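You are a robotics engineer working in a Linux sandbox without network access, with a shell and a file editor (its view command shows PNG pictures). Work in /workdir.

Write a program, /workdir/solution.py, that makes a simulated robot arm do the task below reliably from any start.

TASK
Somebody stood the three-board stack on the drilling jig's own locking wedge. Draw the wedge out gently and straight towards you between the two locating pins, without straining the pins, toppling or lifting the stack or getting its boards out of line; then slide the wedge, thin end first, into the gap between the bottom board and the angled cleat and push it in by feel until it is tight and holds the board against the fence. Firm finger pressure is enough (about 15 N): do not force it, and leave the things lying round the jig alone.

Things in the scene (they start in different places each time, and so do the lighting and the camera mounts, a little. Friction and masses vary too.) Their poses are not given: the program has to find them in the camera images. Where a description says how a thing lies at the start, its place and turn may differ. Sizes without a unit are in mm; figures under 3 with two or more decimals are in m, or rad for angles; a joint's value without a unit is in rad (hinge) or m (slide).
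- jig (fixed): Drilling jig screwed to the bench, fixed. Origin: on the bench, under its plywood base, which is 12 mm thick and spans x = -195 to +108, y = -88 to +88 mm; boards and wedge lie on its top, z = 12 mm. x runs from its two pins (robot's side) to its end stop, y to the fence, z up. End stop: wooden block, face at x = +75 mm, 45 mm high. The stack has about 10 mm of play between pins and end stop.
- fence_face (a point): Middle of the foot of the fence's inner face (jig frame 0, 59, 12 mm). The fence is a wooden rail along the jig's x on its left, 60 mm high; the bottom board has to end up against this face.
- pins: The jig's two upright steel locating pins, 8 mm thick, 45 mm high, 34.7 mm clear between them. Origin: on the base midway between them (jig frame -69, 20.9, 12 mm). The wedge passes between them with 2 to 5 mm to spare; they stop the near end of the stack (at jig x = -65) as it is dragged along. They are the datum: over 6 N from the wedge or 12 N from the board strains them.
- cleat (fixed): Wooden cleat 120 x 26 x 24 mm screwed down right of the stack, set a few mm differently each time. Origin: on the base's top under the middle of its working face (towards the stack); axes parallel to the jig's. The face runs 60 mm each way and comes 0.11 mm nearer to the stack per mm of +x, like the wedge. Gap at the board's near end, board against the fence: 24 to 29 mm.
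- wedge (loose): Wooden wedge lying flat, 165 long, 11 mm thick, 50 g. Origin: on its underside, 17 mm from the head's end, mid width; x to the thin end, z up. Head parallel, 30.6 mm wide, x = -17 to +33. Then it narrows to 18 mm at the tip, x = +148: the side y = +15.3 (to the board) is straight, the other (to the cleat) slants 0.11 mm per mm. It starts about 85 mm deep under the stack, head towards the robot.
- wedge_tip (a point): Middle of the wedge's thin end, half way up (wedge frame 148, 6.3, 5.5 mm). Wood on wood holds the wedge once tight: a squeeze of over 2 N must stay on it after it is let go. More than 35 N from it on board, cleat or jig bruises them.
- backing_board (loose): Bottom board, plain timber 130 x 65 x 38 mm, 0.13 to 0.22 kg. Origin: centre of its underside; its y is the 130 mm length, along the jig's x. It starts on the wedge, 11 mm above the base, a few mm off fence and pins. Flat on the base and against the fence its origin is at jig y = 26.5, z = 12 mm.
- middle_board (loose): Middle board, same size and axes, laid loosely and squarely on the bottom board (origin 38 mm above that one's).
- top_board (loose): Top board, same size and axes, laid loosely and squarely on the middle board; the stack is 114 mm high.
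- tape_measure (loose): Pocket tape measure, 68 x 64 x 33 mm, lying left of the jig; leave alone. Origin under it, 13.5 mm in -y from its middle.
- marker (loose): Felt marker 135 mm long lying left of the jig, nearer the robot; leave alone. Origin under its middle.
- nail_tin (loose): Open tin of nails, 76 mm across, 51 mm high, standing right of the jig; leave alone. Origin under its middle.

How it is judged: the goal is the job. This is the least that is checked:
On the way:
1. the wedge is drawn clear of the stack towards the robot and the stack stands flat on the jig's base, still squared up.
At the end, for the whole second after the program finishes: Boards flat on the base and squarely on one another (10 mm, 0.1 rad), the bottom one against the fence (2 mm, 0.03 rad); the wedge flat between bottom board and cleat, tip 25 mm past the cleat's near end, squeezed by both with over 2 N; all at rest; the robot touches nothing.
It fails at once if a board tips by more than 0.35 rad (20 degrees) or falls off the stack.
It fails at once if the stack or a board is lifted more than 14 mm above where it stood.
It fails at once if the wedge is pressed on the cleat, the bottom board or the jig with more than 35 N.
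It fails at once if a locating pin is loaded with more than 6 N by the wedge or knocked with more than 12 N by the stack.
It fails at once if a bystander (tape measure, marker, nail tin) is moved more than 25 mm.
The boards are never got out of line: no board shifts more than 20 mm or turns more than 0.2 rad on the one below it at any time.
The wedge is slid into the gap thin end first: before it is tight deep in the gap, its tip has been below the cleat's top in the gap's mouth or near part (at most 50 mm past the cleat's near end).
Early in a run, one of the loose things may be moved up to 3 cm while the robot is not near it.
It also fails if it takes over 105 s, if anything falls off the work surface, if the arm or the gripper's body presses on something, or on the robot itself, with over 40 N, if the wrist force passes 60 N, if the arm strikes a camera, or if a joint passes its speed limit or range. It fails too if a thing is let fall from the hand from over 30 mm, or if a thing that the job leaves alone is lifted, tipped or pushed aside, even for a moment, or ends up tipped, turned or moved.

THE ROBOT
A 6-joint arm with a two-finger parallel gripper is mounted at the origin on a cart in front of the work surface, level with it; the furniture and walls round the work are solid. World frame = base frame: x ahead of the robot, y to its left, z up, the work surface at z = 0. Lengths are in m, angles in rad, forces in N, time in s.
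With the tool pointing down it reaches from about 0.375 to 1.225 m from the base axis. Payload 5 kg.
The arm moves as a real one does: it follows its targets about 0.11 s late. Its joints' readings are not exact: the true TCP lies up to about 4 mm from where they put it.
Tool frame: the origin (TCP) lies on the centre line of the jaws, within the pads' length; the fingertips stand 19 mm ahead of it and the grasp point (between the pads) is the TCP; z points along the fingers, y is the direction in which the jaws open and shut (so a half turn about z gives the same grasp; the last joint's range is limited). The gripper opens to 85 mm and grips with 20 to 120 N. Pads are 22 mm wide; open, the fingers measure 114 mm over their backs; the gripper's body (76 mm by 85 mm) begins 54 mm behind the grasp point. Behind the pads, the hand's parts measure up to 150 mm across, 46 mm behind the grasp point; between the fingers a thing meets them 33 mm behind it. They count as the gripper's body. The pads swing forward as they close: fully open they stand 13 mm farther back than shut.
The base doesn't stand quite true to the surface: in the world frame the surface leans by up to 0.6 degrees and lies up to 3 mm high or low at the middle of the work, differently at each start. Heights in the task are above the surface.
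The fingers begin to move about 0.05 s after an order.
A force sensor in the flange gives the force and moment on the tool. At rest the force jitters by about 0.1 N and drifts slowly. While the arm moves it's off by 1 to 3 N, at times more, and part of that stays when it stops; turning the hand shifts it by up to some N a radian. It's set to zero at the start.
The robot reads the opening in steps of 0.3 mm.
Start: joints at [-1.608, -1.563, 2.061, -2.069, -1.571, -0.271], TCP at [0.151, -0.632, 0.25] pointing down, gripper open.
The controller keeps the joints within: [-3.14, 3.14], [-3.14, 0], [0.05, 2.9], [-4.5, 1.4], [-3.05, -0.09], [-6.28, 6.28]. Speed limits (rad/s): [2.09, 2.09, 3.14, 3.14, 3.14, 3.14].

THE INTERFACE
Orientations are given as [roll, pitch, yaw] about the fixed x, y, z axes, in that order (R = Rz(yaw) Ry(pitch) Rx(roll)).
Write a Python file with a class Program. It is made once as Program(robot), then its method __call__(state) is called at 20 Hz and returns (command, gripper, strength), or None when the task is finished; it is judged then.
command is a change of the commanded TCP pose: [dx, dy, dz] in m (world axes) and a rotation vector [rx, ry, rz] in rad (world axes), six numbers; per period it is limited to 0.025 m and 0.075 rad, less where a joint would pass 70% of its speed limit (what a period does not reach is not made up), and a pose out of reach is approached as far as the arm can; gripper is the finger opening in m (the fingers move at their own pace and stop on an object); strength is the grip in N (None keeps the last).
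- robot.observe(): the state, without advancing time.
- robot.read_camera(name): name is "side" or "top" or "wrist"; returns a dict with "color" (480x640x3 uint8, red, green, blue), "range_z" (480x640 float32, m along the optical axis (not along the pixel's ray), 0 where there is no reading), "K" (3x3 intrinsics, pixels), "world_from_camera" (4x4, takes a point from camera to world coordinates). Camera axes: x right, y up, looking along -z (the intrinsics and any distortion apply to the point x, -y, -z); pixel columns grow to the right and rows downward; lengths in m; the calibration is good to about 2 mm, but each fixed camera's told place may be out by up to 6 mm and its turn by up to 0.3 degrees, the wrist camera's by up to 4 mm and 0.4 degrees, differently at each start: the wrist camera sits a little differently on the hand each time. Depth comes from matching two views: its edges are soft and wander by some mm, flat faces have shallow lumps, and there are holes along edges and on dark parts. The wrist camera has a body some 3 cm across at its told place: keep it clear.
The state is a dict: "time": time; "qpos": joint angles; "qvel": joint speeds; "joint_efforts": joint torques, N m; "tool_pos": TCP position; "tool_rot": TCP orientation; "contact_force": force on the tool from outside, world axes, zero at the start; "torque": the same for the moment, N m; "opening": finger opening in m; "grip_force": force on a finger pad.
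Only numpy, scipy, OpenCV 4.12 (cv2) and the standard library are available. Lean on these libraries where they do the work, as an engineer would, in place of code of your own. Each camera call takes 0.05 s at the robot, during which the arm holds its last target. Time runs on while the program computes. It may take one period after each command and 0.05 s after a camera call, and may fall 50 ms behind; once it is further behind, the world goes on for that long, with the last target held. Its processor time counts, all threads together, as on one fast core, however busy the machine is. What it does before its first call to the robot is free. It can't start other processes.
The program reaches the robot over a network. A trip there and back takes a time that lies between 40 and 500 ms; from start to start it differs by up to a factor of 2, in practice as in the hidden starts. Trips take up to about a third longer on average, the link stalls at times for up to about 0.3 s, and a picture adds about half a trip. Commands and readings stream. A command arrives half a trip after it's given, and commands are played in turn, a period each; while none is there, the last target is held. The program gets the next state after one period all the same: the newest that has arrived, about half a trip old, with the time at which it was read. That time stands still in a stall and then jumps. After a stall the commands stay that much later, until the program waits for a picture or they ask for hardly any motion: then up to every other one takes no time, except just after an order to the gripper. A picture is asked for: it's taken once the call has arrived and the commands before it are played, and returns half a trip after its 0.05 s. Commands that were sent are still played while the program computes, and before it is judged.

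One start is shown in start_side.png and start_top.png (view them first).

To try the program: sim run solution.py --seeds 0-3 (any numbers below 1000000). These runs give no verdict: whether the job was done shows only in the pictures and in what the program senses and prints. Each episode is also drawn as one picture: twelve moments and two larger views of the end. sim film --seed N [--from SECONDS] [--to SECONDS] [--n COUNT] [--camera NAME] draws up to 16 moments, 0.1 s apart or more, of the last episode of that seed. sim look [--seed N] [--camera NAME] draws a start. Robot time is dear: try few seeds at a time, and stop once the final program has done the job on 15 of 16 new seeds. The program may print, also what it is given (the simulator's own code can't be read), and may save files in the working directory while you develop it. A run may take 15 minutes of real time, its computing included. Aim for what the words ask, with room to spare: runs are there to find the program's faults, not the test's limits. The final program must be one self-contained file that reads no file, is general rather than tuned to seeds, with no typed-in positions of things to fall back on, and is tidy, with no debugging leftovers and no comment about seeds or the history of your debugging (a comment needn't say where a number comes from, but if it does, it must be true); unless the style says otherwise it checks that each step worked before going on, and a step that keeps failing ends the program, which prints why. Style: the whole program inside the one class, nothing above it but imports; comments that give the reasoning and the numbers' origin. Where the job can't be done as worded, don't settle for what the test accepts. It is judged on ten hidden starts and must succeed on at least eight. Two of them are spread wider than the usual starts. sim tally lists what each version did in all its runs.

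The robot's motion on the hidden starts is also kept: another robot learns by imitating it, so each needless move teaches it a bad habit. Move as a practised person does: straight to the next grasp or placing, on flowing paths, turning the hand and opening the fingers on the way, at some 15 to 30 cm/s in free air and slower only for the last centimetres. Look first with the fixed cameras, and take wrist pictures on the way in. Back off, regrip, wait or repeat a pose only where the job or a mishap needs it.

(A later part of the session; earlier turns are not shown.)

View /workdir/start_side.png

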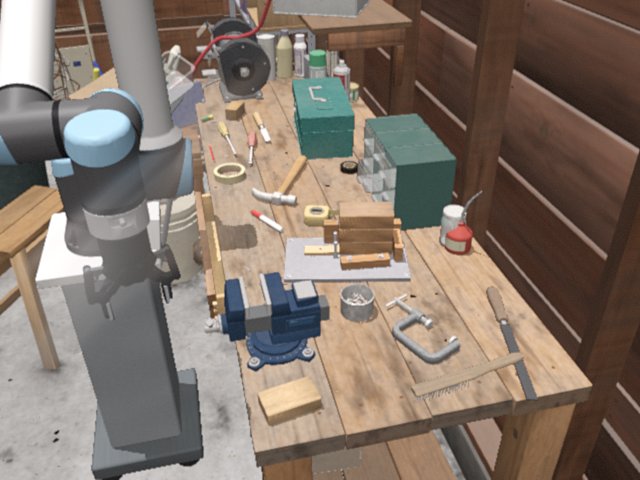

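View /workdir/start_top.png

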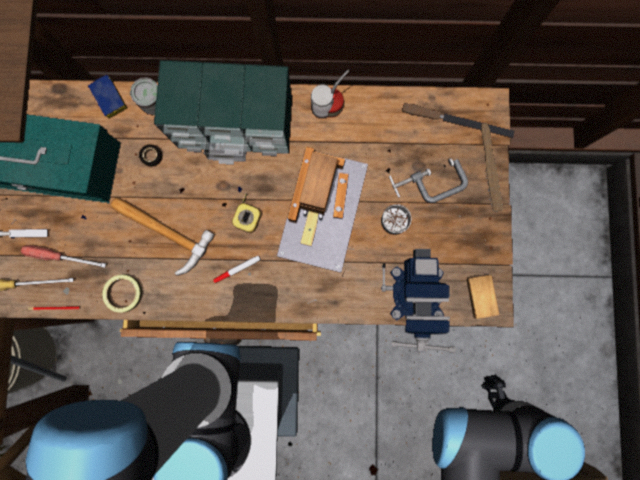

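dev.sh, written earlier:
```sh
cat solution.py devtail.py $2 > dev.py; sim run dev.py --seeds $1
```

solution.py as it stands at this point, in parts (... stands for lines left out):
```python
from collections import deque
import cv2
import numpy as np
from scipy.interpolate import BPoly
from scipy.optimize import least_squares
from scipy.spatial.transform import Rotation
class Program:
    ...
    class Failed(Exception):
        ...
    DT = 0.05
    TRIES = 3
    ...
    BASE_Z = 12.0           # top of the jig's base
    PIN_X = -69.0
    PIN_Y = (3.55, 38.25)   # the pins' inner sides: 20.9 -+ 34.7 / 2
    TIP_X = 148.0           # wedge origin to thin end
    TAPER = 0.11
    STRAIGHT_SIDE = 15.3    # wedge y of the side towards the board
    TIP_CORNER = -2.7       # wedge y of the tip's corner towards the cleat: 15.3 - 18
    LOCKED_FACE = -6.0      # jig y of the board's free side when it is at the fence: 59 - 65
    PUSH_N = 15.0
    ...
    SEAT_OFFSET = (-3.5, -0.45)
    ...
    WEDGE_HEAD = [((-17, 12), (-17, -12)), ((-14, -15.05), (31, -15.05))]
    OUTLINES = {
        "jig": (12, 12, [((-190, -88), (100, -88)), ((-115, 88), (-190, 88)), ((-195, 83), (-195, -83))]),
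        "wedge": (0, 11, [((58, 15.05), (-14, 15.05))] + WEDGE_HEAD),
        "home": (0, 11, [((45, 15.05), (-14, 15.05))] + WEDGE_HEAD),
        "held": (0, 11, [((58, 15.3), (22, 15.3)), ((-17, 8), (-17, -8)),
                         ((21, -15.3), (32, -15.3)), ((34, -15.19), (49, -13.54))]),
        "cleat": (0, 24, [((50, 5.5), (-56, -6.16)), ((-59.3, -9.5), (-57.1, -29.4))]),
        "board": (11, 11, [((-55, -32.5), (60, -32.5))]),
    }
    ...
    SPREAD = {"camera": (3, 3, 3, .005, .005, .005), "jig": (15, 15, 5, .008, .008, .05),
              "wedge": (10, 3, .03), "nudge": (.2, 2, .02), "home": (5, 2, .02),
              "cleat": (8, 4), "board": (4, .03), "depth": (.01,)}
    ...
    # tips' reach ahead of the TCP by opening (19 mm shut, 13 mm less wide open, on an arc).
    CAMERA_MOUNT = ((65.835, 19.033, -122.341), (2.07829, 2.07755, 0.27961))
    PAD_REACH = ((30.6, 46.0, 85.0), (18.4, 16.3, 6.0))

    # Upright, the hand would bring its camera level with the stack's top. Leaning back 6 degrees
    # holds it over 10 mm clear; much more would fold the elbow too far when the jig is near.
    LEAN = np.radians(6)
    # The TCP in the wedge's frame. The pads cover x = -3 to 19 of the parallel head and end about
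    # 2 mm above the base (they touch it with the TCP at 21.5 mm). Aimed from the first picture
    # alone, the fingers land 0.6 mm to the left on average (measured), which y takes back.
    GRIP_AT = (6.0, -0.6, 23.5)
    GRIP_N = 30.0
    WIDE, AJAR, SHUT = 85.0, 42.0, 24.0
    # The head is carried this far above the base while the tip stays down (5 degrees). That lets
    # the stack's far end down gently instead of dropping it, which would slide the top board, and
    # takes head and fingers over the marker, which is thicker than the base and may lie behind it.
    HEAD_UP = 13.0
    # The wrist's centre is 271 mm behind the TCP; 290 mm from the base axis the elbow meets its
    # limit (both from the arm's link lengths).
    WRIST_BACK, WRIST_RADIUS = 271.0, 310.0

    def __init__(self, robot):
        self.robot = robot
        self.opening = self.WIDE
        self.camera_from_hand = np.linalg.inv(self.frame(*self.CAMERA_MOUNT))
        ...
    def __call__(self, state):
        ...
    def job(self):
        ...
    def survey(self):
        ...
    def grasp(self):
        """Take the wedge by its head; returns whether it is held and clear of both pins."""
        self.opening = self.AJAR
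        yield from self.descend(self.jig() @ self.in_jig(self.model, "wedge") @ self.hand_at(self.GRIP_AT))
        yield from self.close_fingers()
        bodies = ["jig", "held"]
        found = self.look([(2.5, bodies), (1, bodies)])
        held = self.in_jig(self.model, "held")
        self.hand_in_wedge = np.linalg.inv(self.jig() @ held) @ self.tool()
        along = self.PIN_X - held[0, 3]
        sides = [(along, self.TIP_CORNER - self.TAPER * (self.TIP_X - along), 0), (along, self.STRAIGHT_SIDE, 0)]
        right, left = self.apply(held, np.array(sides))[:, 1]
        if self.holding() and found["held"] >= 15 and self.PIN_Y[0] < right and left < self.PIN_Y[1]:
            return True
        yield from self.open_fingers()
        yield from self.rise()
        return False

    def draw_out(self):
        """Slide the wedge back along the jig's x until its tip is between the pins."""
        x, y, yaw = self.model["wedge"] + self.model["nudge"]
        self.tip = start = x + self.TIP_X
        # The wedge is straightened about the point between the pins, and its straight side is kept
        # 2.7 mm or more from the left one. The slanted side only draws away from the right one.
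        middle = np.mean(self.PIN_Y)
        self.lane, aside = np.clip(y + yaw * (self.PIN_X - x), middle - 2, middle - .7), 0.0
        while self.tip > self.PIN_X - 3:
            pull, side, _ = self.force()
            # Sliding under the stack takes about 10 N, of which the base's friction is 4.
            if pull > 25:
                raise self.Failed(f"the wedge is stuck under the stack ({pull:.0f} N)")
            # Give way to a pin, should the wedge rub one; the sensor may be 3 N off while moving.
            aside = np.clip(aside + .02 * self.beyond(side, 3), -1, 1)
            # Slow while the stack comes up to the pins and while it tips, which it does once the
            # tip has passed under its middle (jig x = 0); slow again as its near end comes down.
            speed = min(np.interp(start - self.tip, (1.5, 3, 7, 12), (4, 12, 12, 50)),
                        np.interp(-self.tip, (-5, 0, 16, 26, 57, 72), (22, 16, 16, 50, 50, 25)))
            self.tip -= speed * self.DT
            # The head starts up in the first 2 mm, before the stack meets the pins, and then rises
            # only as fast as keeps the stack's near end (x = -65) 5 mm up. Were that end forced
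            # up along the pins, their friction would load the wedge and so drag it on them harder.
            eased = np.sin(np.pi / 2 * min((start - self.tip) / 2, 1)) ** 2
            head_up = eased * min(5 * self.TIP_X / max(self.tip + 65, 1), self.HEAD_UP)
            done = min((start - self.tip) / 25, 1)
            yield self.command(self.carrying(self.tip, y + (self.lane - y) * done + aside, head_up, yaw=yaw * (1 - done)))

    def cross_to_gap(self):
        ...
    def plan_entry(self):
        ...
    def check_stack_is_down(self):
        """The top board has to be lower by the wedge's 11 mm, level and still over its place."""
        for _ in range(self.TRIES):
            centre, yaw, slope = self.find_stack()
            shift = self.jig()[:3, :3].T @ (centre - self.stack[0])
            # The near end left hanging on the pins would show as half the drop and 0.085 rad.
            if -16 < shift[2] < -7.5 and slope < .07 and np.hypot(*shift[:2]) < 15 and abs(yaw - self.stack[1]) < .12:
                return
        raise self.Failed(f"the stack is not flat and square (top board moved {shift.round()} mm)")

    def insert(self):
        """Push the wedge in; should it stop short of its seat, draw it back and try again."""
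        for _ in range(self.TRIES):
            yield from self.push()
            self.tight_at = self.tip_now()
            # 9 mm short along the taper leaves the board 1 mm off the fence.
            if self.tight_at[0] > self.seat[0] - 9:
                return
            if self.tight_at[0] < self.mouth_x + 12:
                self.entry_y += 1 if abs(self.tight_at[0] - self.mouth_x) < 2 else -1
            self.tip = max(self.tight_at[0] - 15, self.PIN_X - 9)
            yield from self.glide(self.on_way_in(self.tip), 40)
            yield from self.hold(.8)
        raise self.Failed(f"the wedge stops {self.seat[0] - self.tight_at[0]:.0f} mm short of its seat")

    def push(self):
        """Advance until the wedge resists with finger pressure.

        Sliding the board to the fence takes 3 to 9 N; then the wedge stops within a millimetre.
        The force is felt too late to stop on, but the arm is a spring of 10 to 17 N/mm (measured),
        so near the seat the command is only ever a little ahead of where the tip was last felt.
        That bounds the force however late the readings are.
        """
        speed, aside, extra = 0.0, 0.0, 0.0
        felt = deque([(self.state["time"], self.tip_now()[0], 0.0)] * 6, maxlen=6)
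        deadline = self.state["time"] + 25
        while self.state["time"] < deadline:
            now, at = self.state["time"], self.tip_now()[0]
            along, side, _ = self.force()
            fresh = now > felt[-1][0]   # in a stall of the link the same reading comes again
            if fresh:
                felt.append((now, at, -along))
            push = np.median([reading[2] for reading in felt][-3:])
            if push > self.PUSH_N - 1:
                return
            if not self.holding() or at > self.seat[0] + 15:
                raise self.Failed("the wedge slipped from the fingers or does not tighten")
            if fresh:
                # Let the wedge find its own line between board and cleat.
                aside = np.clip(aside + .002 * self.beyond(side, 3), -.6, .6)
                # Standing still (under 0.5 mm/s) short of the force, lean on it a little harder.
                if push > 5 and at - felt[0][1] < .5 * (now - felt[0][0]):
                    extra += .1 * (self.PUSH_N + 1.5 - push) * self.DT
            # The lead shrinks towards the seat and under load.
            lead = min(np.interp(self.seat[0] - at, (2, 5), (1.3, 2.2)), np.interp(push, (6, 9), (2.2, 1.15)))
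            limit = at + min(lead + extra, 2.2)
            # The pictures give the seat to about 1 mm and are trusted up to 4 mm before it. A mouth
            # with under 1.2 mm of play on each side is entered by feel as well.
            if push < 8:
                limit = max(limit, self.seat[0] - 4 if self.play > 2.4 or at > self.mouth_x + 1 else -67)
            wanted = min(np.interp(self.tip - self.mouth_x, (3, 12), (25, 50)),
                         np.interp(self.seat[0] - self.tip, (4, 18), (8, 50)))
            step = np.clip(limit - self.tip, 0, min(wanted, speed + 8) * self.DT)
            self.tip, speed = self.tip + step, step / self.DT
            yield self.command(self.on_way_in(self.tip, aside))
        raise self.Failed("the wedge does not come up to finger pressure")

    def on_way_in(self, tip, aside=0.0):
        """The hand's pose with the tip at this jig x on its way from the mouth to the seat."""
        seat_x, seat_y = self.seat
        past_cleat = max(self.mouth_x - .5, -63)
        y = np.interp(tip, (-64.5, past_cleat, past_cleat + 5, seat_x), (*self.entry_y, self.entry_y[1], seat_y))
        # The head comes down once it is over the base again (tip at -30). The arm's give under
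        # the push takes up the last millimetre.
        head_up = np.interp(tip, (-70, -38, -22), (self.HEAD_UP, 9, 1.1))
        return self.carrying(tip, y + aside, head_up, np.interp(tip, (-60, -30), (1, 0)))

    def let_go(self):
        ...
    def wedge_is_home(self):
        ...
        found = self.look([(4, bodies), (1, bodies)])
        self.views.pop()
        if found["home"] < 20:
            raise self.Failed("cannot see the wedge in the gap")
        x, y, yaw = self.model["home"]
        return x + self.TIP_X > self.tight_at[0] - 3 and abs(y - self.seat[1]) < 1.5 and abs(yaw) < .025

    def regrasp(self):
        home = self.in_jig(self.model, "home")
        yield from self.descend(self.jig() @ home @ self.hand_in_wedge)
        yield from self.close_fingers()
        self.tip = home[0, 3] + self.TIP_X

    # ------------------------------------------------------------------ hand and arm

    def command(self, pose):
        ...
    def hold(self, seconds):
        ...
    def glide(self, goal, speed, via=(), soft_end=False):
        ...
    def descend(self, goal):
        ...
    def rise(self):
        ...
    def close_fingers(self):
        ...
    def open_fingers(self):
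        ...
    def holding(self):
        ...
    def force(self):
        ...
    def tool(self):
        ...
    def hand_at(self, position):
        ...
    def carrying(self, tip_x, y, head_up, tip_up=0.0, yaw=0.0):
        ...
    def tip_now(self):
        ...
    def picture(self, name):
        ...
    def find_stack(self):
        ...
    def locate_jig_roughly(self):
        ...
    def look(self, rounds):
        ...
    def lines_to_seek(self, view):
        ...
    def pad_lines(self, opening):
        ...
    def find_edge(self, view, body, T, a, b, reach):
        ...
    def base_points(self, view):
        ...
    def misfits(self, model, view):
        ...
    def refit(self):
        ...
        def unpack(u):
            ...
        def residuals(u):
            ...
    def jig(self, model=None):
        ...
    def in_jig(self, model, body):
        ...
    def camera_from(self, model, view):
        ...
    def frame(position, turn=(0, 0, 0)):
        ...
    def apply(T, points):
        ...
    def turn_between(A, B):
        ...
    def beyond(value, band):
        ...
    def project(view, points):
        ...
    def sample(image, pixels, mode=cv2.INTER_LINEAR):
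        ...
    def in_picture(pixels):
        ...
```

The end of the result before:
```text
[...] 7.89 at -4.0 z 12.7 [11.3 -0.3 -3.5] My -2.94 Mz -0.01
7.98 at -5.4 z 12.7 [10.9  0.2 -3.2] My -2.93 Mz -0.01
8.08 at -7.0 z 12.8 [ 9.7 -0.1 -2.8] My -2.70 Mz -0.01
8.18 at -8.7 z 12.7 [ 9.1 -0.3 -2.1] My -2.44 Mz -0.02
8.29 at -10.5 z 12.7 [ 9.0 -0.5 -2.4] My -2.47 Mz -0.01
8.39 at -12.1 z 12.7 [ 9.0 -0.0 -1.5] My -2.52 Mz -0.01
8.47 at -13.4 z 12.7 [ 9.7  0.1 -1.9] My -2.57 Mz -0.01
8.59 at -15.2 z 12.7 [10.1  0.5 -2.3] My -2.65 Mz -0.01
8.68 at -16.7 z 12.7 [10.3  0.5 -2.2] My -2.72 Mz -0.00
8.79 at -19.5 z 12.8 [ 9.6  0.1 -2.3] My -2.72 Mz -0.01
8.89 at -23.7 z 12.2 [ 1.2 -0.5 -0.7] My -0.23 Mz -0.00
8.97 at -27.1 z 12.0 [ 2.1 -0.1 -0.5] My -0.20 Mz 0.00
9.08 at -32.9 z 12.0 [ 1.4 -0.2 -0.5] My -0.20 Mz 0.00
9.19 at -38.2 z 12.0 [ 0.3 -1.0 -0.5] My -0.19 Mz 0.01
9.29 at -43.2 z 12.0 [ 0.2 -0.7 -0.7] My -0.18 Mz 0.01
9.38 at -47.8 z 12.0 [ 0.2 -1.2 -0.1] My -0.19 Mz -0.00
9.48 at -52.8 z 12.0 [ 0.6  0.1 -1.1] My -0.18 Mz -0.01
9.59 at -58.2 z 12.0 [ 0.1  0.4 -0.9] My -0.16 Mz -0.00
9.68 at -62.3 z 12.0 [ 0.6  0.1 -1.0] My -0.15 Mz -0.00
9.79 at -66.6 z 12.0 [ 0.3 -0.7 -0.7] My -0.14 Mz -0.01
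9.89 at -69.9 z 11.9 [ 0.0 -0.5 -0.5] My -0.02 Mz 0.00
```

```bash
cd /workdir; python3 - <<'E'
s=open('solution.py').read()
def rep(a,b):
    global s
    assert s.count(a)==1,a
    s=s.replace(a,b)
a=s.index("            # The head starts up in");b=s.index("            done = min((start")
s=s[:a]+'''            # The head comes most of the way up in the first 2 mm, before the stack meets the pins,
            # so that from then on the stack's near end only sinks. Were it forced up along the
            # pins, their friction would load the wedge, which would drag it on them all the harder.
            eased = np.sin(np.pi / 2 * min((start - self.tip) / 2, 1)) ** 2
            head_up = eased * np.interp(start - self.tip, (0, 40), (self.HEAD_UP - 3, self.HEAD_UP))
'''+s[b:]
rep("np.hypot(*shift[:2]) < 15 and abs(yaw - self.stack[1]) < .12:","np.hypot(*shift[:2]) < 20 and abs(yaw - self.stack[1]) < .15:")
open('solution.py','w').write(s)
E
cat insp.py > fault.py; cat >> fault.py <<'E'
    n1=n2=n3=0
    def holding(s):
        s.n1+=1
        return s.n1>1 and _P.holding(s)
    def wedge_is_home(s):
        s.n2+=1
        return _P.wedge_is_home(s) and s.n2>1
    def push(s):
        s.n3+=1
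        if s.n3==1:
            for k in range(45):
                s.tip+=1;yield s.command(s.on_way_in(s.tip))
            yield from s.hold(.5)
        else: yield from _P.push(s)
E
sh dev.sh 205,203,201 insp.py | grep -v drawn;  sh dev.sh 202 fault.py; python3 -c "
import pickle,itertools
D=pickle.load(open('d/r_532_277.pkl','rb'));print([(k,round(next(g)['time'],1)) for k,g in itertools.groupby(D['L'],lambda r:r['phase'])])"
```

```text
seed 205: ran (21.78 s, 0.62 s of it while the program computed)
  peaks (forces smoothed over 0.04 s; joint_speed as a share of its limit): {'wrist_N': 15.28, 'joint_speed': 0.23}
  printed:
    Done: the wedge is tight and the board is at the fence.
    BOARDS x,y,deg [[1.7, -0.4, 0.2], [1.5, -0.4, -0.1], [-0.0, -0.6, -0.6]]
    d/r_643_272.pkl elbow 2.536 trip~0.18 [[57, 53, 64, 26, 16], [28, 36], [52, 26, 63]]
    jig[ 2.2   3.74 -2.94  0.01  0.16  1.58] wedge[-129.19   20.52    0.06] nudge[ 0.02  0.25 -0.12] cleat[ -0.28 -27.68] board[24.6  -0.27] home[-119.53  -21.54    0.15]
    moved [ -4.55   1.31 -11.13] -0.006 0.004 play 8.7 seat err -1.2 | draw max [10.99  1.2  -0.36] min [-0.23 -1.24 -4.97] | push [-16.18  -3.08   3.28] t 6.5
seed 203: ran (20.68 s, 0.73 s of it while the program computed)
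  peaks (forces smoothed over 0.04 s; joint_speed as a share of its limit): {'wrist_N': 14.93, 'joint_speed': 0.23}
  printed:
    Done: the wedge is tight and the board is at the fence.
    BOARDS x,y,deg [[0.5, -0.5, 0.3], [1.0, -0.7, 0.1], [0.1, -0.1, 0.4]]
    d/r_578_280.pkl elbow 2.640 trip~0.13 [[69, 42, 64, 23, 18], [23, 37], [66, 20, 63]]
    jig[ 1.27 -3.35 -1.51 -0.3   0.16 -4.12] wedge[-125.18   21.19   -0.41] nudge[ 0.18  0.33 -0.31] cleat[ -0.37 -24.01] board[25.87  0.22] home[-153.18  -21.62    0.1 ]
    moved [ -6.73   0.53 -11.11] -0.037 0.038 play 5.7 seat err -0.4 | draw max [9.18 1.08 0.41] min [-0.87 -0.54 -3.61] | push [-14.95  -4.4    2.48] t 5.6
seed 201: ran (20.21 s, 0.64 s of it while the program computed)
  peaks (forces smoothed over 0.04 s; joint_speed as a share of its limit): {'wrist_N': 15.59, 'joint_speed': 0.24}
  printed:
    Done: the wedge is tight and the board is at the fence.
    BOARDS x,y,deg [[1.5, -0.4, 0.1], [4.3, -1.2, -0.0], [7.2, -0.6, 0.1]]
    d/r_632_293.pkl elbow 2.541 trip~0.12 [[64, 54, 64, 25, 17], [23, 37], [62, 23, 63]]
    jig[ 4.65  3.6  -5.49  0.29  0.1  -0.14] wedge[-123.91   21.4     0.21] nudge[-0.03 -0.11 -0.04] cleat[  1.33 -25.41] board[23.62 -0.53] home[-137.75  -21.59    0.19]
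    moved [  1.14   0.73 -11.1 ] 0.015 0.028 play 5.8 seat err -0.5 | draw max [5.91 0.65 0.27] min [-0.17 -1.01 -2.24] | push [-15.38  -3.3    2.65] t 5.5
3 run
seed 202: ran (30.42 s, 0.99 s of it while the program computed)
  peaks (forces smoothed over 0.04 s; joint_speed as a share of its limit): {'wrist_N': 15.96, 'joint_speed': 0.24}
  printed:
    Done: the wedge is tight and the board is at the fence.
    BOARDS x,y,deg [[1.9, -0.3, -0.1], [2.4, -0.8, -0.3], [4.1, -1.7, 0.5]]
    d/r_532_277.pkl elbow 2.716 trip~0.17 [[64, 54, 64, 22, 19], [28, 37], [60, 49, 61, 23, 19], [27, 36], [63, 24, 63], [63, 24, 63]]
    jig[-2.09  6.83 -5.27  0.01  0.32  0.28] wedge[-130.04   21.47    0.36] nudge[-0.02 -0.04 -0.17] cleat[ -0.31 -25.8 ] board[24.53 -0.4 ] home[-136.26  -21.48    0.25]
    moved [ -0.76   0.6  -11.42] 0.006 0.017 play 6.9 seat err -0.2 | draw max [8.32 0.89 0.6 ] min [-0.34 -1.16 -2.05] | push [-15.97  -2.75   4.12] t 11.8
seed 202 drawn, picture: /workdir/pics/film_47_202.png
1 run
[('survey', 0.0), ('grasp', 2.7), ('survey', 6.4), ('grasp', 6.7), ('draw_out', 8.8), ('cross_to_gap', 13.2), ('hold', 13.9), ('push', 14.0), ('glide', 17.2), ('hold', 17.7), ('push', 18.5), ('let_go', 22.3), ('regrasp', 23.2), ('push', 25.3), ('let_go', 25.8), ('inspect', 26.9), ('job', 28.1)]
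```

```bash
cd /workdir; python3 - <<'E'
s=open('solution.py').read()
def rep(a,b):
    global s
    assert s.count(a)==1,a
    s=s.replace(a,b)
rep('''of the parallel head and end about
    # 2 mm above the base (they touch it with the TCP at 21.5 mm). Aimed from the first picture
    # alone, the fingers land 0.6 mm to the left on average (measured), which y takes back.''','''of the parallel head and, by their
    # given size, end 4 mm above the base. Aimed from the first picture alone, the fingers land
    # 0.6 mm to the left on average (measured), which y takes back.''')
rep('''    # The wrist's centre is 271 mm behind the TCP; 290 mm from the base axis the elbow meets its
    # limit (both from the arm's link lengths).''','''    # By the arm's geometry the wrist's centre is 271 mm behind the TCP, and the elbow meets its
    # limit when that centre is about 290 mm from the base axis. It is kept 20 mm further out.''')
rep('''        yield from self.close_fingers()
        self.tip = home''','''        yield from self.close_fingers()
        yield from self.hold(.6)   # until the readings show the grip
        self.tip = home''')
rep('''    def regrasp(self):
''','''    def regrasp(self):
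        """Take hold again of a wedge that has not stayed tight."""
''')
rep('''            wanted = min(np.interp(self.tip - self.mouth_x''','''            # Slow through the mouth, quicker along the gap, slow again towards the seat.
            wanted = min(np.interp(self.tip - self.mouth_x''')
rep('''            if self.tight_at[0] < self.mouth_x + 12:
''','''            # Stopped in the mouth: step away from the cleat if it was at its end, else from the board.
            if self.tight_at[0] < self.mouth_x + 12:
''')
rep('''    # The head is carried this far above the base while the tip stays down (5 degrees). That lets
    # the stack's far end down gently instead of dropping it, which would slide the top board, and
    # takes head and fingers over the marker, which is thicker than the base and may lie behind it.''','''    # The head is carried this far above the base while the tip stays down (5 degrees). That about
    # halves the fall of the stack's far end, which is what slides the top board, and takes head
    # and fingers over the marker, which is thicker than the base and may lie just behind it.''')
rep('''        past_cleat = max(''','''        # The board's near end is at x = -65, against the pins.
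        past_cleat = max(''')
open('solution.py','w').write(s)
import pickle,glob,numpy as np,cv2
T=[]
for f in sorted(glob.glob('d/r_*')):
    t=[v['color'][150:335,190:440,::-1] for n,v,s in pickle.load(open(f,'rb'))['pics'] if n=='top']
    T.append(np.hstack([t[0],np.clip(cv2.absdiff(t[0],t[-1])*3.,0,255).astype('u1')]))
cv2.imwrite('a.png',np.vstack([np.hstack(T[i:i+2]) for i in range(0,8,2)]))
E
awk 'length>125' solution.py; sim run solution.py --seeds 500-515 | grep -v -e printed -e drawn; ls -t pics | head -16 | tr '\n' ' '
```

View /workdir/a.png

```text
seed 500: ran (18.57 s, 0.6 s of it while the program computed)
  peaks (forces smoothed over 0.04 s; joint_speed as a share of its limit): {'wrist_N': 15.35, 'joint_speed': 0.25}
    Done: the wedge is tight and the board is at the fence.
seed 501: ran (20.56 s, 0.56 s of it while the program computed)
  peaks (forces smoothed over 0.04 s; joint_speed as a share of its limit): {'wrist_N': 15.16, 'joint_speed': 0.26}
    Done: the wedge is tight and the board is at the fence.
seed 502: ran (19.38 s, 0.68 s of it while the program computed)
  peaks (forces smoothed over 0.04 s; joint_speed as a share of its limit): {'wrist_N': 15.12, 'joint_speed': 0.24}
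    Done: the wedge is tight and the board is at the fence.
seed 503: ran (19.27 s, 0.66 s of it while the program computed)
  peaks (forces smoothed over 0.04 s; joint_speed as a share of its limit): {'wrist_N': 15.4, 'joint_speed': 0.26}
    Done: the wedge is tight and the board is at the fence.
seed 504: ran (17.78 s, 0.47 s of it while the program computed)
  peaks (forces smoothed over 0.04 s; joint_speed as a share of its limit): {'wrist_N': 14.52, 'joint_speed': 0.22}
    Done: the wedge is tight and the board is at the fence.
seed 505: ran (19.07 s, 0.57 s of it while the program computed)
  peaks (forces smoothed over 0.04 s; joint_speed as a share of its limit): {'wrist_N': 15.52, 'joint_speed': 0.23}
    Done: the wedge is tight and the board is at the fence.
seed 506: ran (18.42 s, 0.69 s of it while the program computed)
  peaks (forces smoothed over 0.04 s; joint_speed as a share of its limit): {'wrist_N': 15.51, 'joint_speed': 0.23}
    Done: the wedge is tight and the board is at the fence.
seed 507: ran (18.99 s, 0.55 s of it while the program computed)
  peaks (forces smoothed over 0.04 s; joint_speed as a share of its limit): {'wrist_N': 15.37, 'joint_speed': 0.24}
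    Done: the wedge is tight and the board is at the fence.
seed 508: ran (19.72 s, 0.53 s of it while the program computed)
  peaks (forces smoothed over 0.04 s; joint_speed as a share of its limit): {'wrist_N': 14.17, 'joint_speed': 0.25}
    Done: the wedge is tight and the board is at the fence.
seed 509: ran (18.97 s, 0.65 s of it while the program computed)
  peaks (forces smoothed over 0.04 s; joint_speed as a share of its limit): {'wrist_N': 15.44, 'joint_speed': 0.25}
    Done: the wedge is tight and the board is at the fence.
seed 510: ran (18.93 s, 0.63 s of it while the program computed)
  peaks (forces smoothed over 0.04 s; joint_speed as a share of its limit): {'wrist_N': 14.3, 'joint_speed': 0.25}
    Done: the wedge is tight and the board is at the fence.
seed 511: ran (18.89 s, 0.67 s of it while the program computed)
  peaks (forces smoothed over 0.04 s; joint_speed as a share of its limit): {'wrist_N': 15.77, 'joint_speed': 0.24}
    Done: the wedge is tight and the board is at the fence.
seed 512: ran (17.87 s, 0.49 s of it while the program computed)
  peaks (forces smoothed over 0.04 s; joint_speed as a share of its limit): {'wrist_N': 14.68, 'joint_speed': 0.24}
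    Done: the wedge is tight and the board is at the fence.
seed 513: ran (18.09 s, 0.6 s of it while the program computed)
  peaks (forces smoothed over 0.04 s; joint_speed as a share of its limit): {'wrist_N': 15.56, 'joint_speed': 0.26}
    Done: the wedge is tight and the board is at the fence.
seed 514: ran (19.87 s, 0.55 s of it while the program computed)
  peaks (forces smoothed over 0.04 s; joint_speed as a share of its limit): {'wrist_N': 14.92, 'joint_speed': 0.25}
    Done: the wedge is tight and the board is at the fence.
seed 515: ran (18.35 s, 0.66 s of it while the program computed)
  peaks (forces smoothed over 0.04 s; joint_speed as a share of its limit): {'wrist_N': 15.61, 'joint_speed': 0.23}
    Done: the wedge is tight and the board is at the fence.
16 run
film_63_515.png film_63_514.png film_63_513.png film_63_512.png film_63_511.png film_63_510.png film_63_509.png film_63_508.png film_63_507.png film_63_506.png film_63_505.png film_63_504.png film_63_503.png film_63_502.png film_63_501.png film_63_500.png
```

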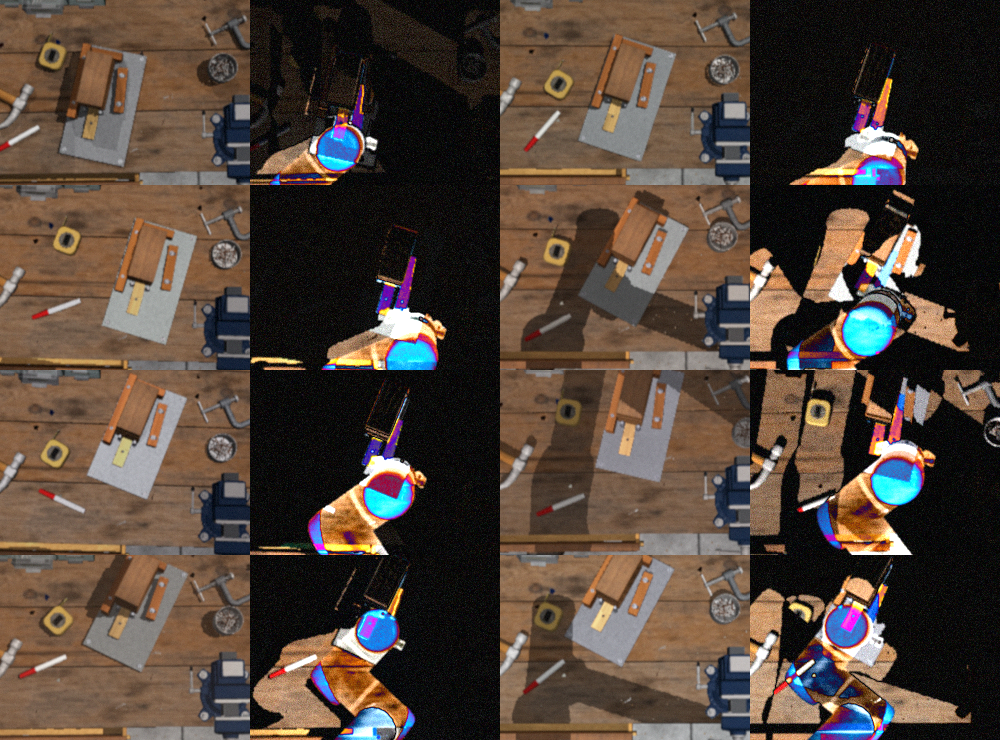

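```bash
cd /workdir; python3 -c "
import cv2,numpy as np
T=[];U=[]
for s in range(500,516):
    im=cv2.imread('pics/film_63_%d.png'%s);t=im[675:1005,0:420].copy();cv2.putText(t,str(s),(360,20),0,.6,(0,255,255),2);T.append(t);U.append(cv2.resize(im[790:990,780:1030],(420,336)))
for n,X in(('a',T),('b',U)):cv2.imwrite(n+'.png',(255*(np.vstack([np.hstack(X[i:i+4]) for i in range(0,16,4)])/255)**.75).astype('u1'))"; sim tally | tail -25; grep -n -i -E "seed|debug|open\(|print" solution.py
```

View /workdir/a.png

View /workdir/b.png

```text
versions 1-2: 10 runs
version 3, dev.py: 1 runs, on seeds 2; peak wrist force 17 N, highest fall 1 mm, largest shift of a thing to be left alone 0 mm
version 4, dev.py: 4 runs, on seeds 0-3; peak wrist force 34 N, highest fall 8 mm, largest shift of a thing to be left alone 26 mm
version 5, dev.py: 2 runs, on seeds 1,3; peak wrist force 38 N, highest fall 1 mm, largest shift of a thing to be left alone 0 mm
version 6, dev.py: 2 runs, on seeds 1,3; peak wrist force 34 N, highest fall 1 mm, largest shift of a thing to be left alone 0 mm
version 7, dev.py: 2 runs, on seeds 1,3; peak wrist force 36 N, highest fall 2 mm, largest shift of a thing to be left alone 0 mm
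version 8, dev.py: 4 runs, on seeds 1,103,117-118; peak wrist force 16 N, highest fall 1 mm, largest shift of a thing to be left alone 0 mm
version 9, dev.py: 6 runs, on seeds 106,116,118,129,132,139; peak wrist force 16 N, highest fall 1 mm, largest shift of a thing to be left alone 0 mm
version 10, dev.py: 8 runs, on seeds 200-207; peak wrist force 16 N, highest fall 1 mm, largest shift of a thing to be left alone 0 mm
version 11, dev.py: 4 runs, on seeds 200-201,203,205; peak wrist force 16 N, highest fall 1 mm, largest shift of a thing to be left alone 0 mm
version 12, dev.py: 3 runs, on seeds 201,203,205; peak wrist force 16 N, highest fall 1 mm, largest shift of a thing to be left alone 0 mm
version 13, dev.py: 1 runs, on seeds 202; peak wrist force 16 N, highest fall 1 mm, largest shift of a thing to be left alone 0 mm
version 14, solution.py as it stands: 16 runs, on seeds 500-515; peak wrist force 16 N, highest fall 1 mm, largest shift of a thing to be left alone 0 mm
95:            print("Stopped:", why)
123:                print("Done: the wedge is tight and the board is at the fence.")
```

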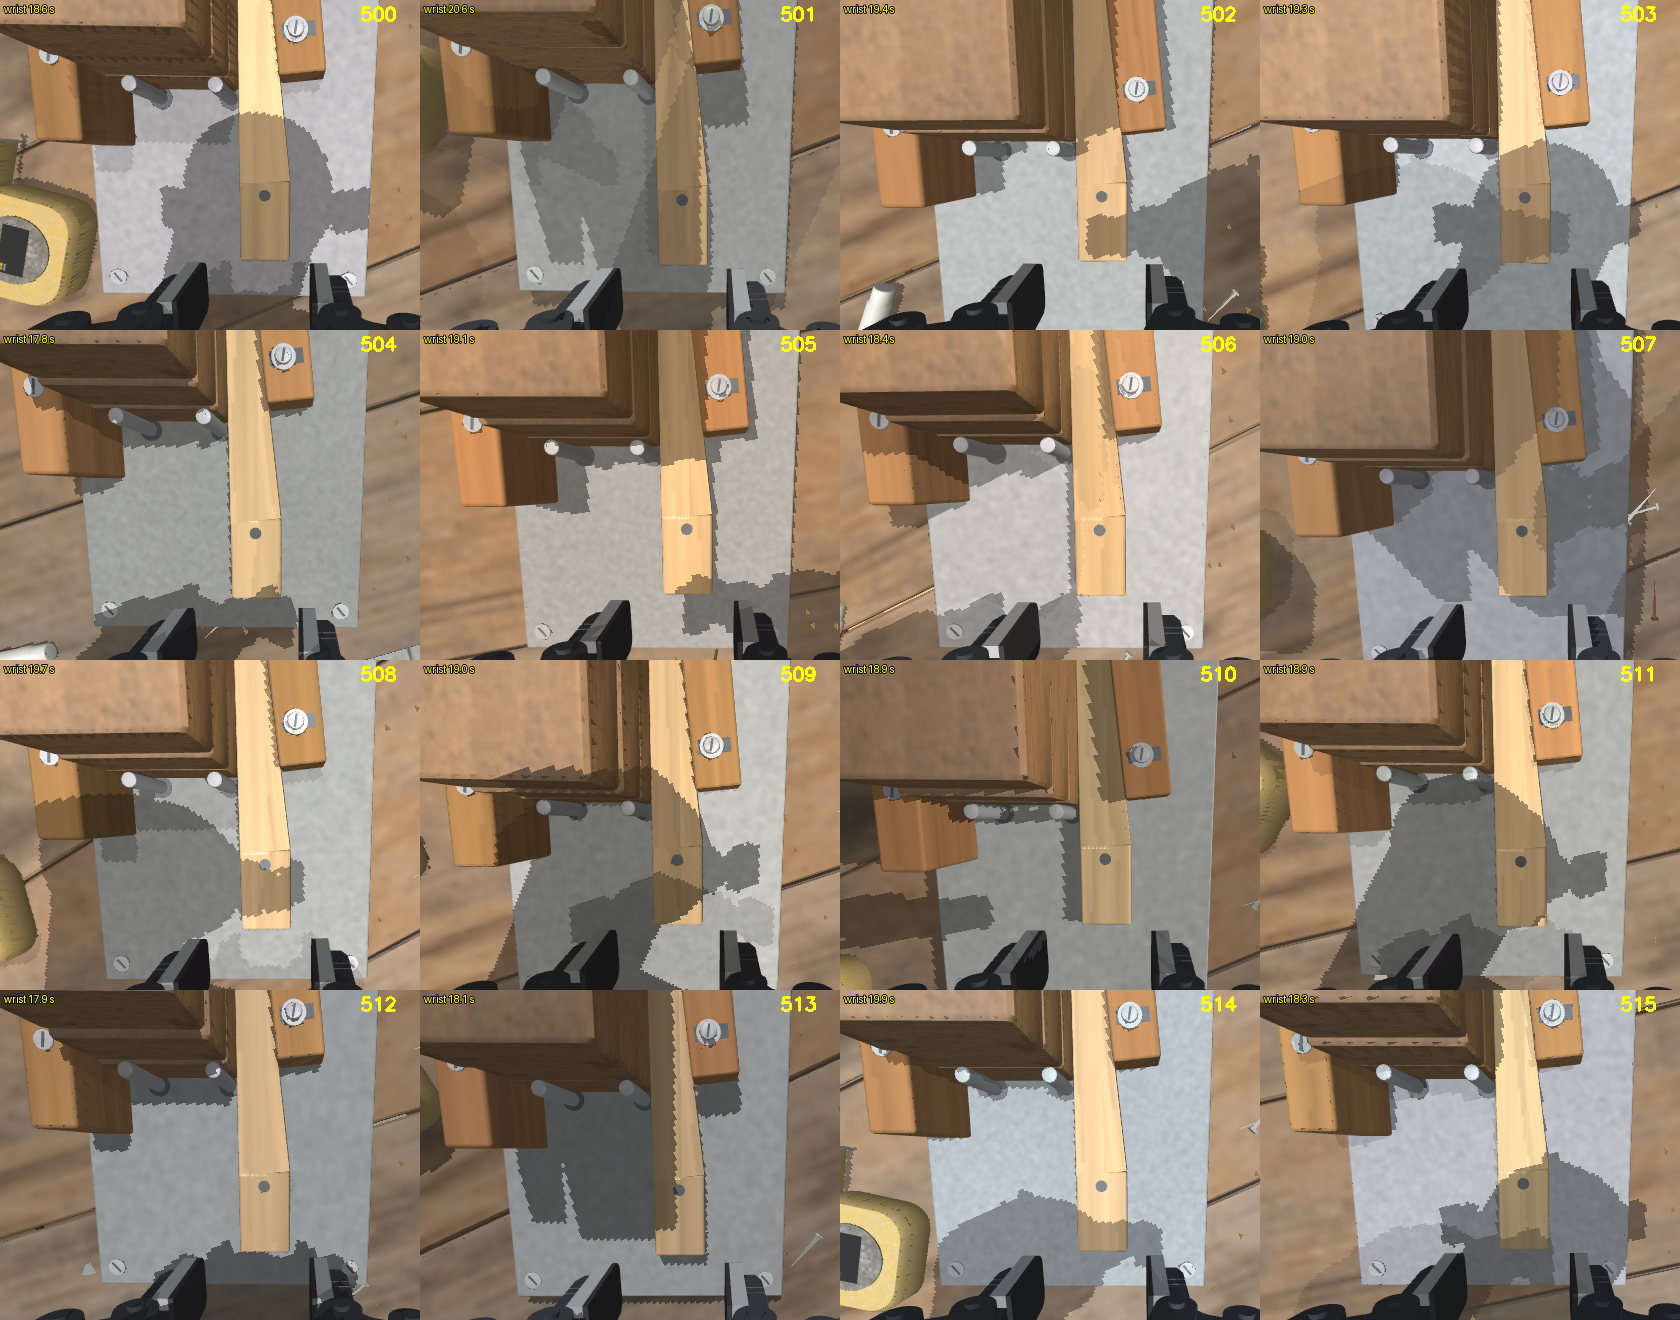

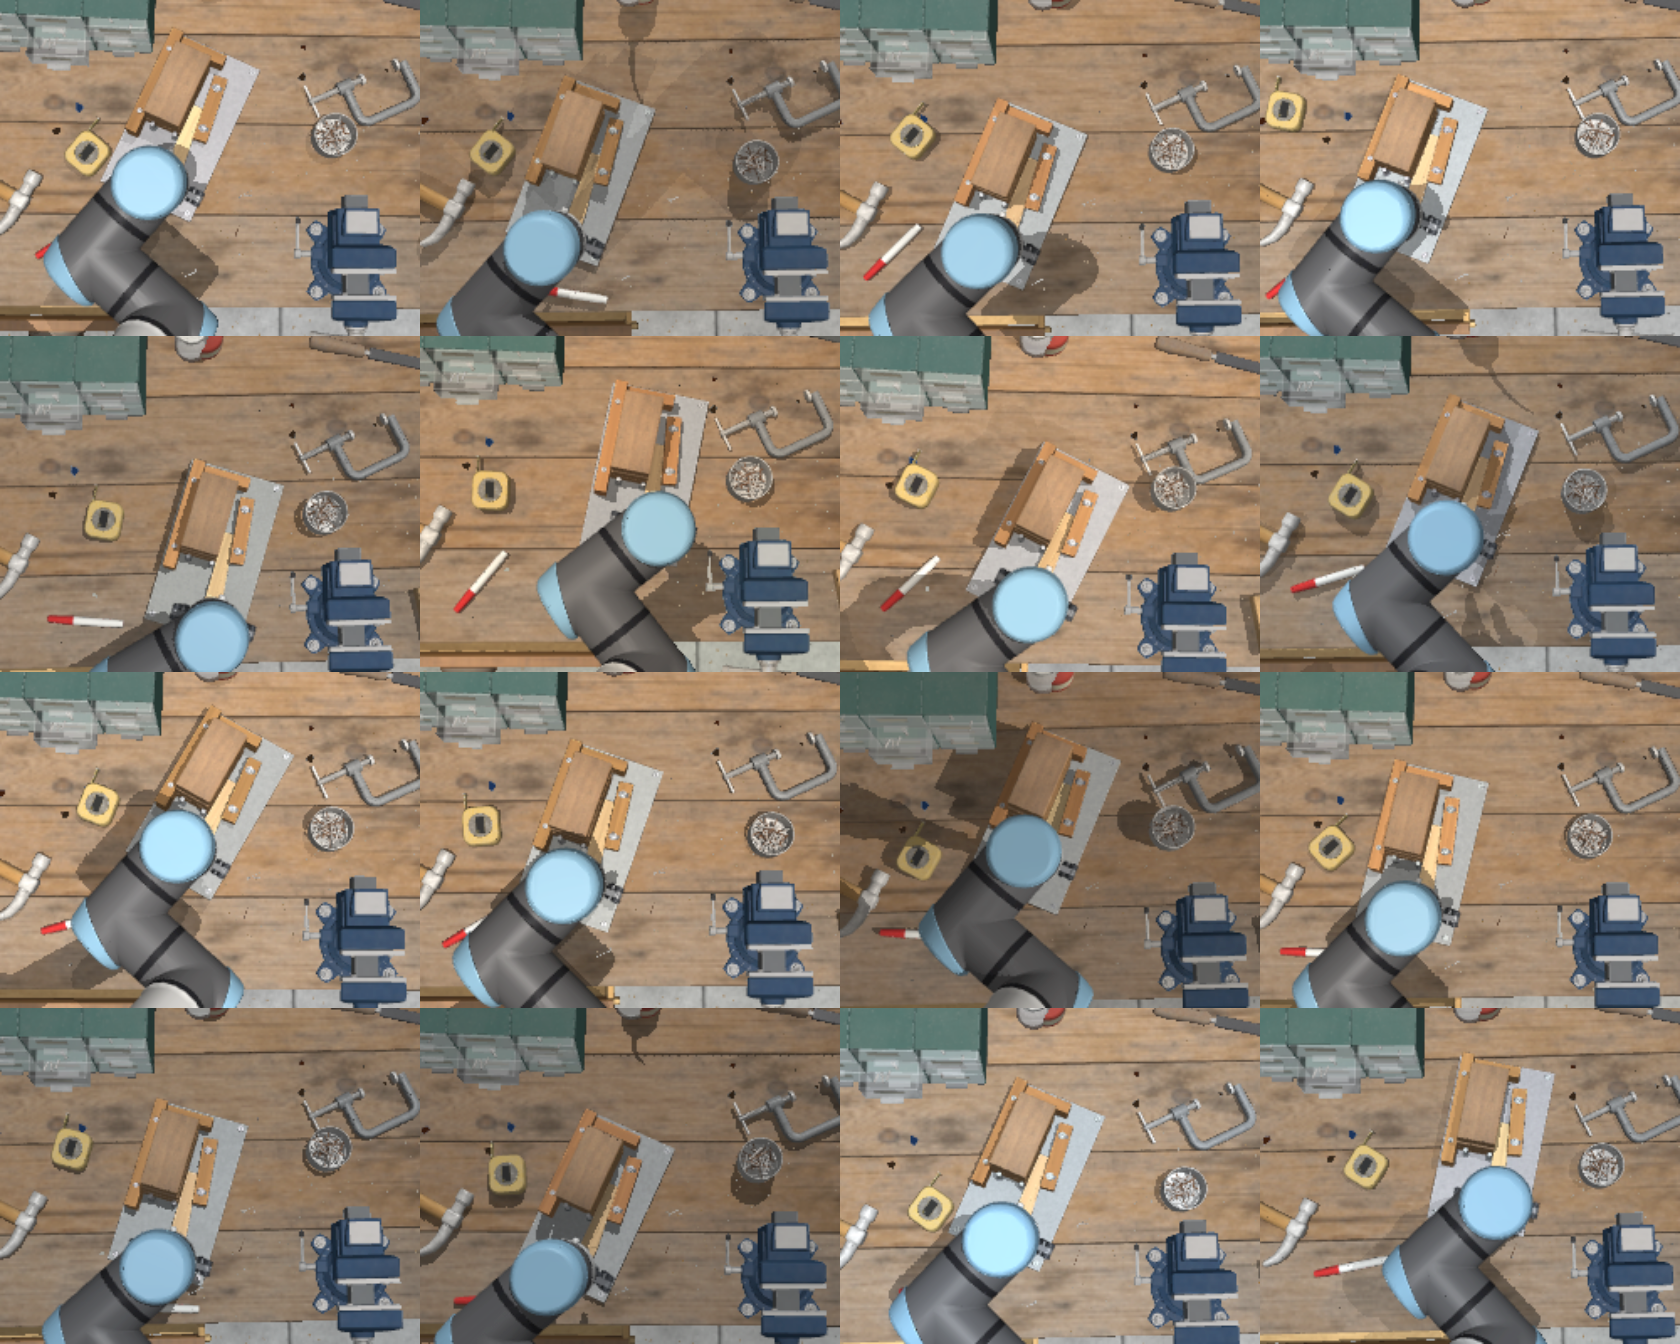

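```bash
cd /workdir; sim run solution.py --seeds 0; sim tally | tail -1; python3 -c "
import cv2,glob,os,numpy as np
f=max(glob.glob('pics/film_*_0.png'),key=os.path.getmtime)
cv2.imwrite('a.png',np.vstack([cv2.imread(x)[675:] for x in ('pics/film_15_0.png',f)]))"
```

View /workdir/a.png

```text
seed 0: ran (20.61 s, 0.48 s of it while the program computed)
  peaks (forces smoothed over 0.04 s; joint_speed as a share of its limit): {'wrist_N': 14.48, 'joint_speed': 0.26}
  printed:
    Done: the wedge is tight and the board is at the fence.
seed 0 drawn, picture: /workdir/pics/film_64_0.png
1 run
version 14, solution.py as it stands: 17 runs, on seeds 0,500-515; peak wrist force 16 N, highest fall 1 mm, largest shift of a thing to be left alone 0 mm
```

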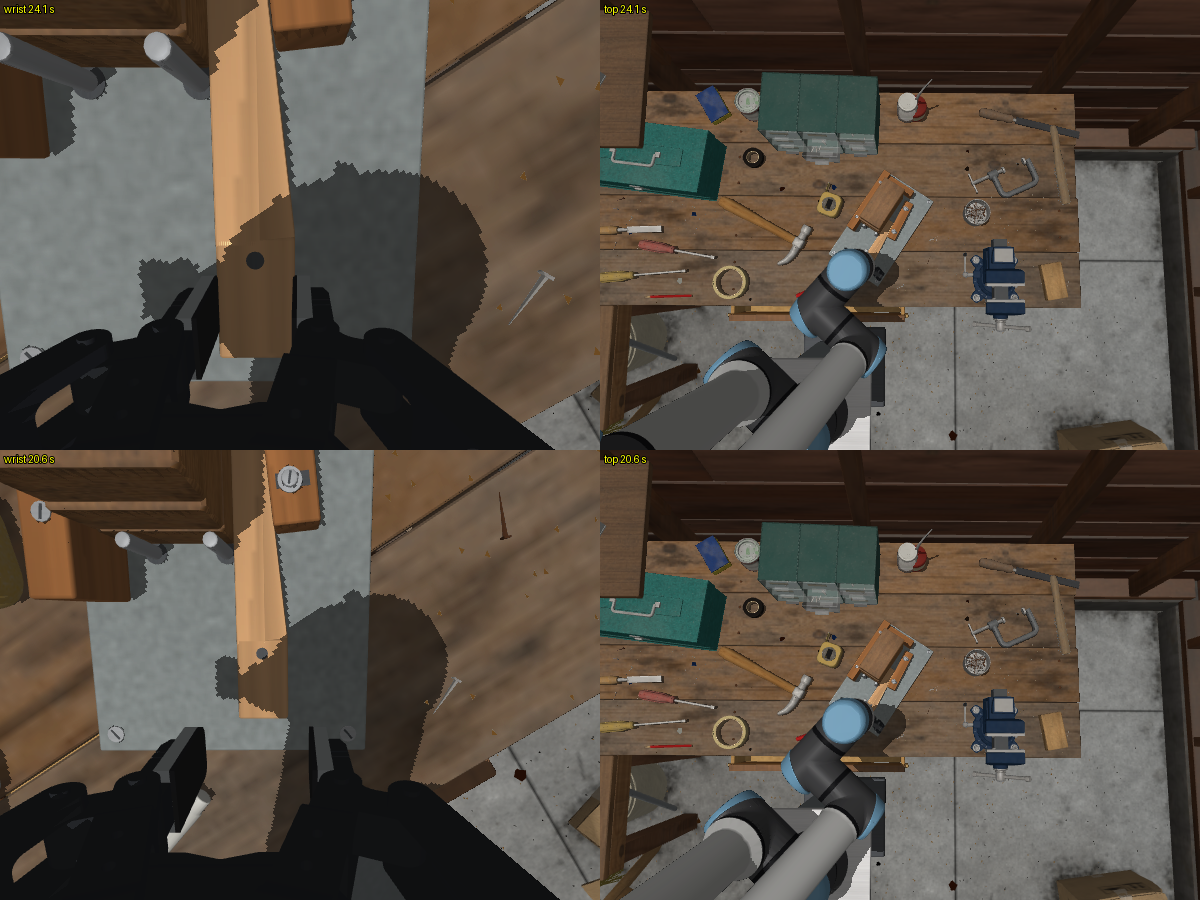

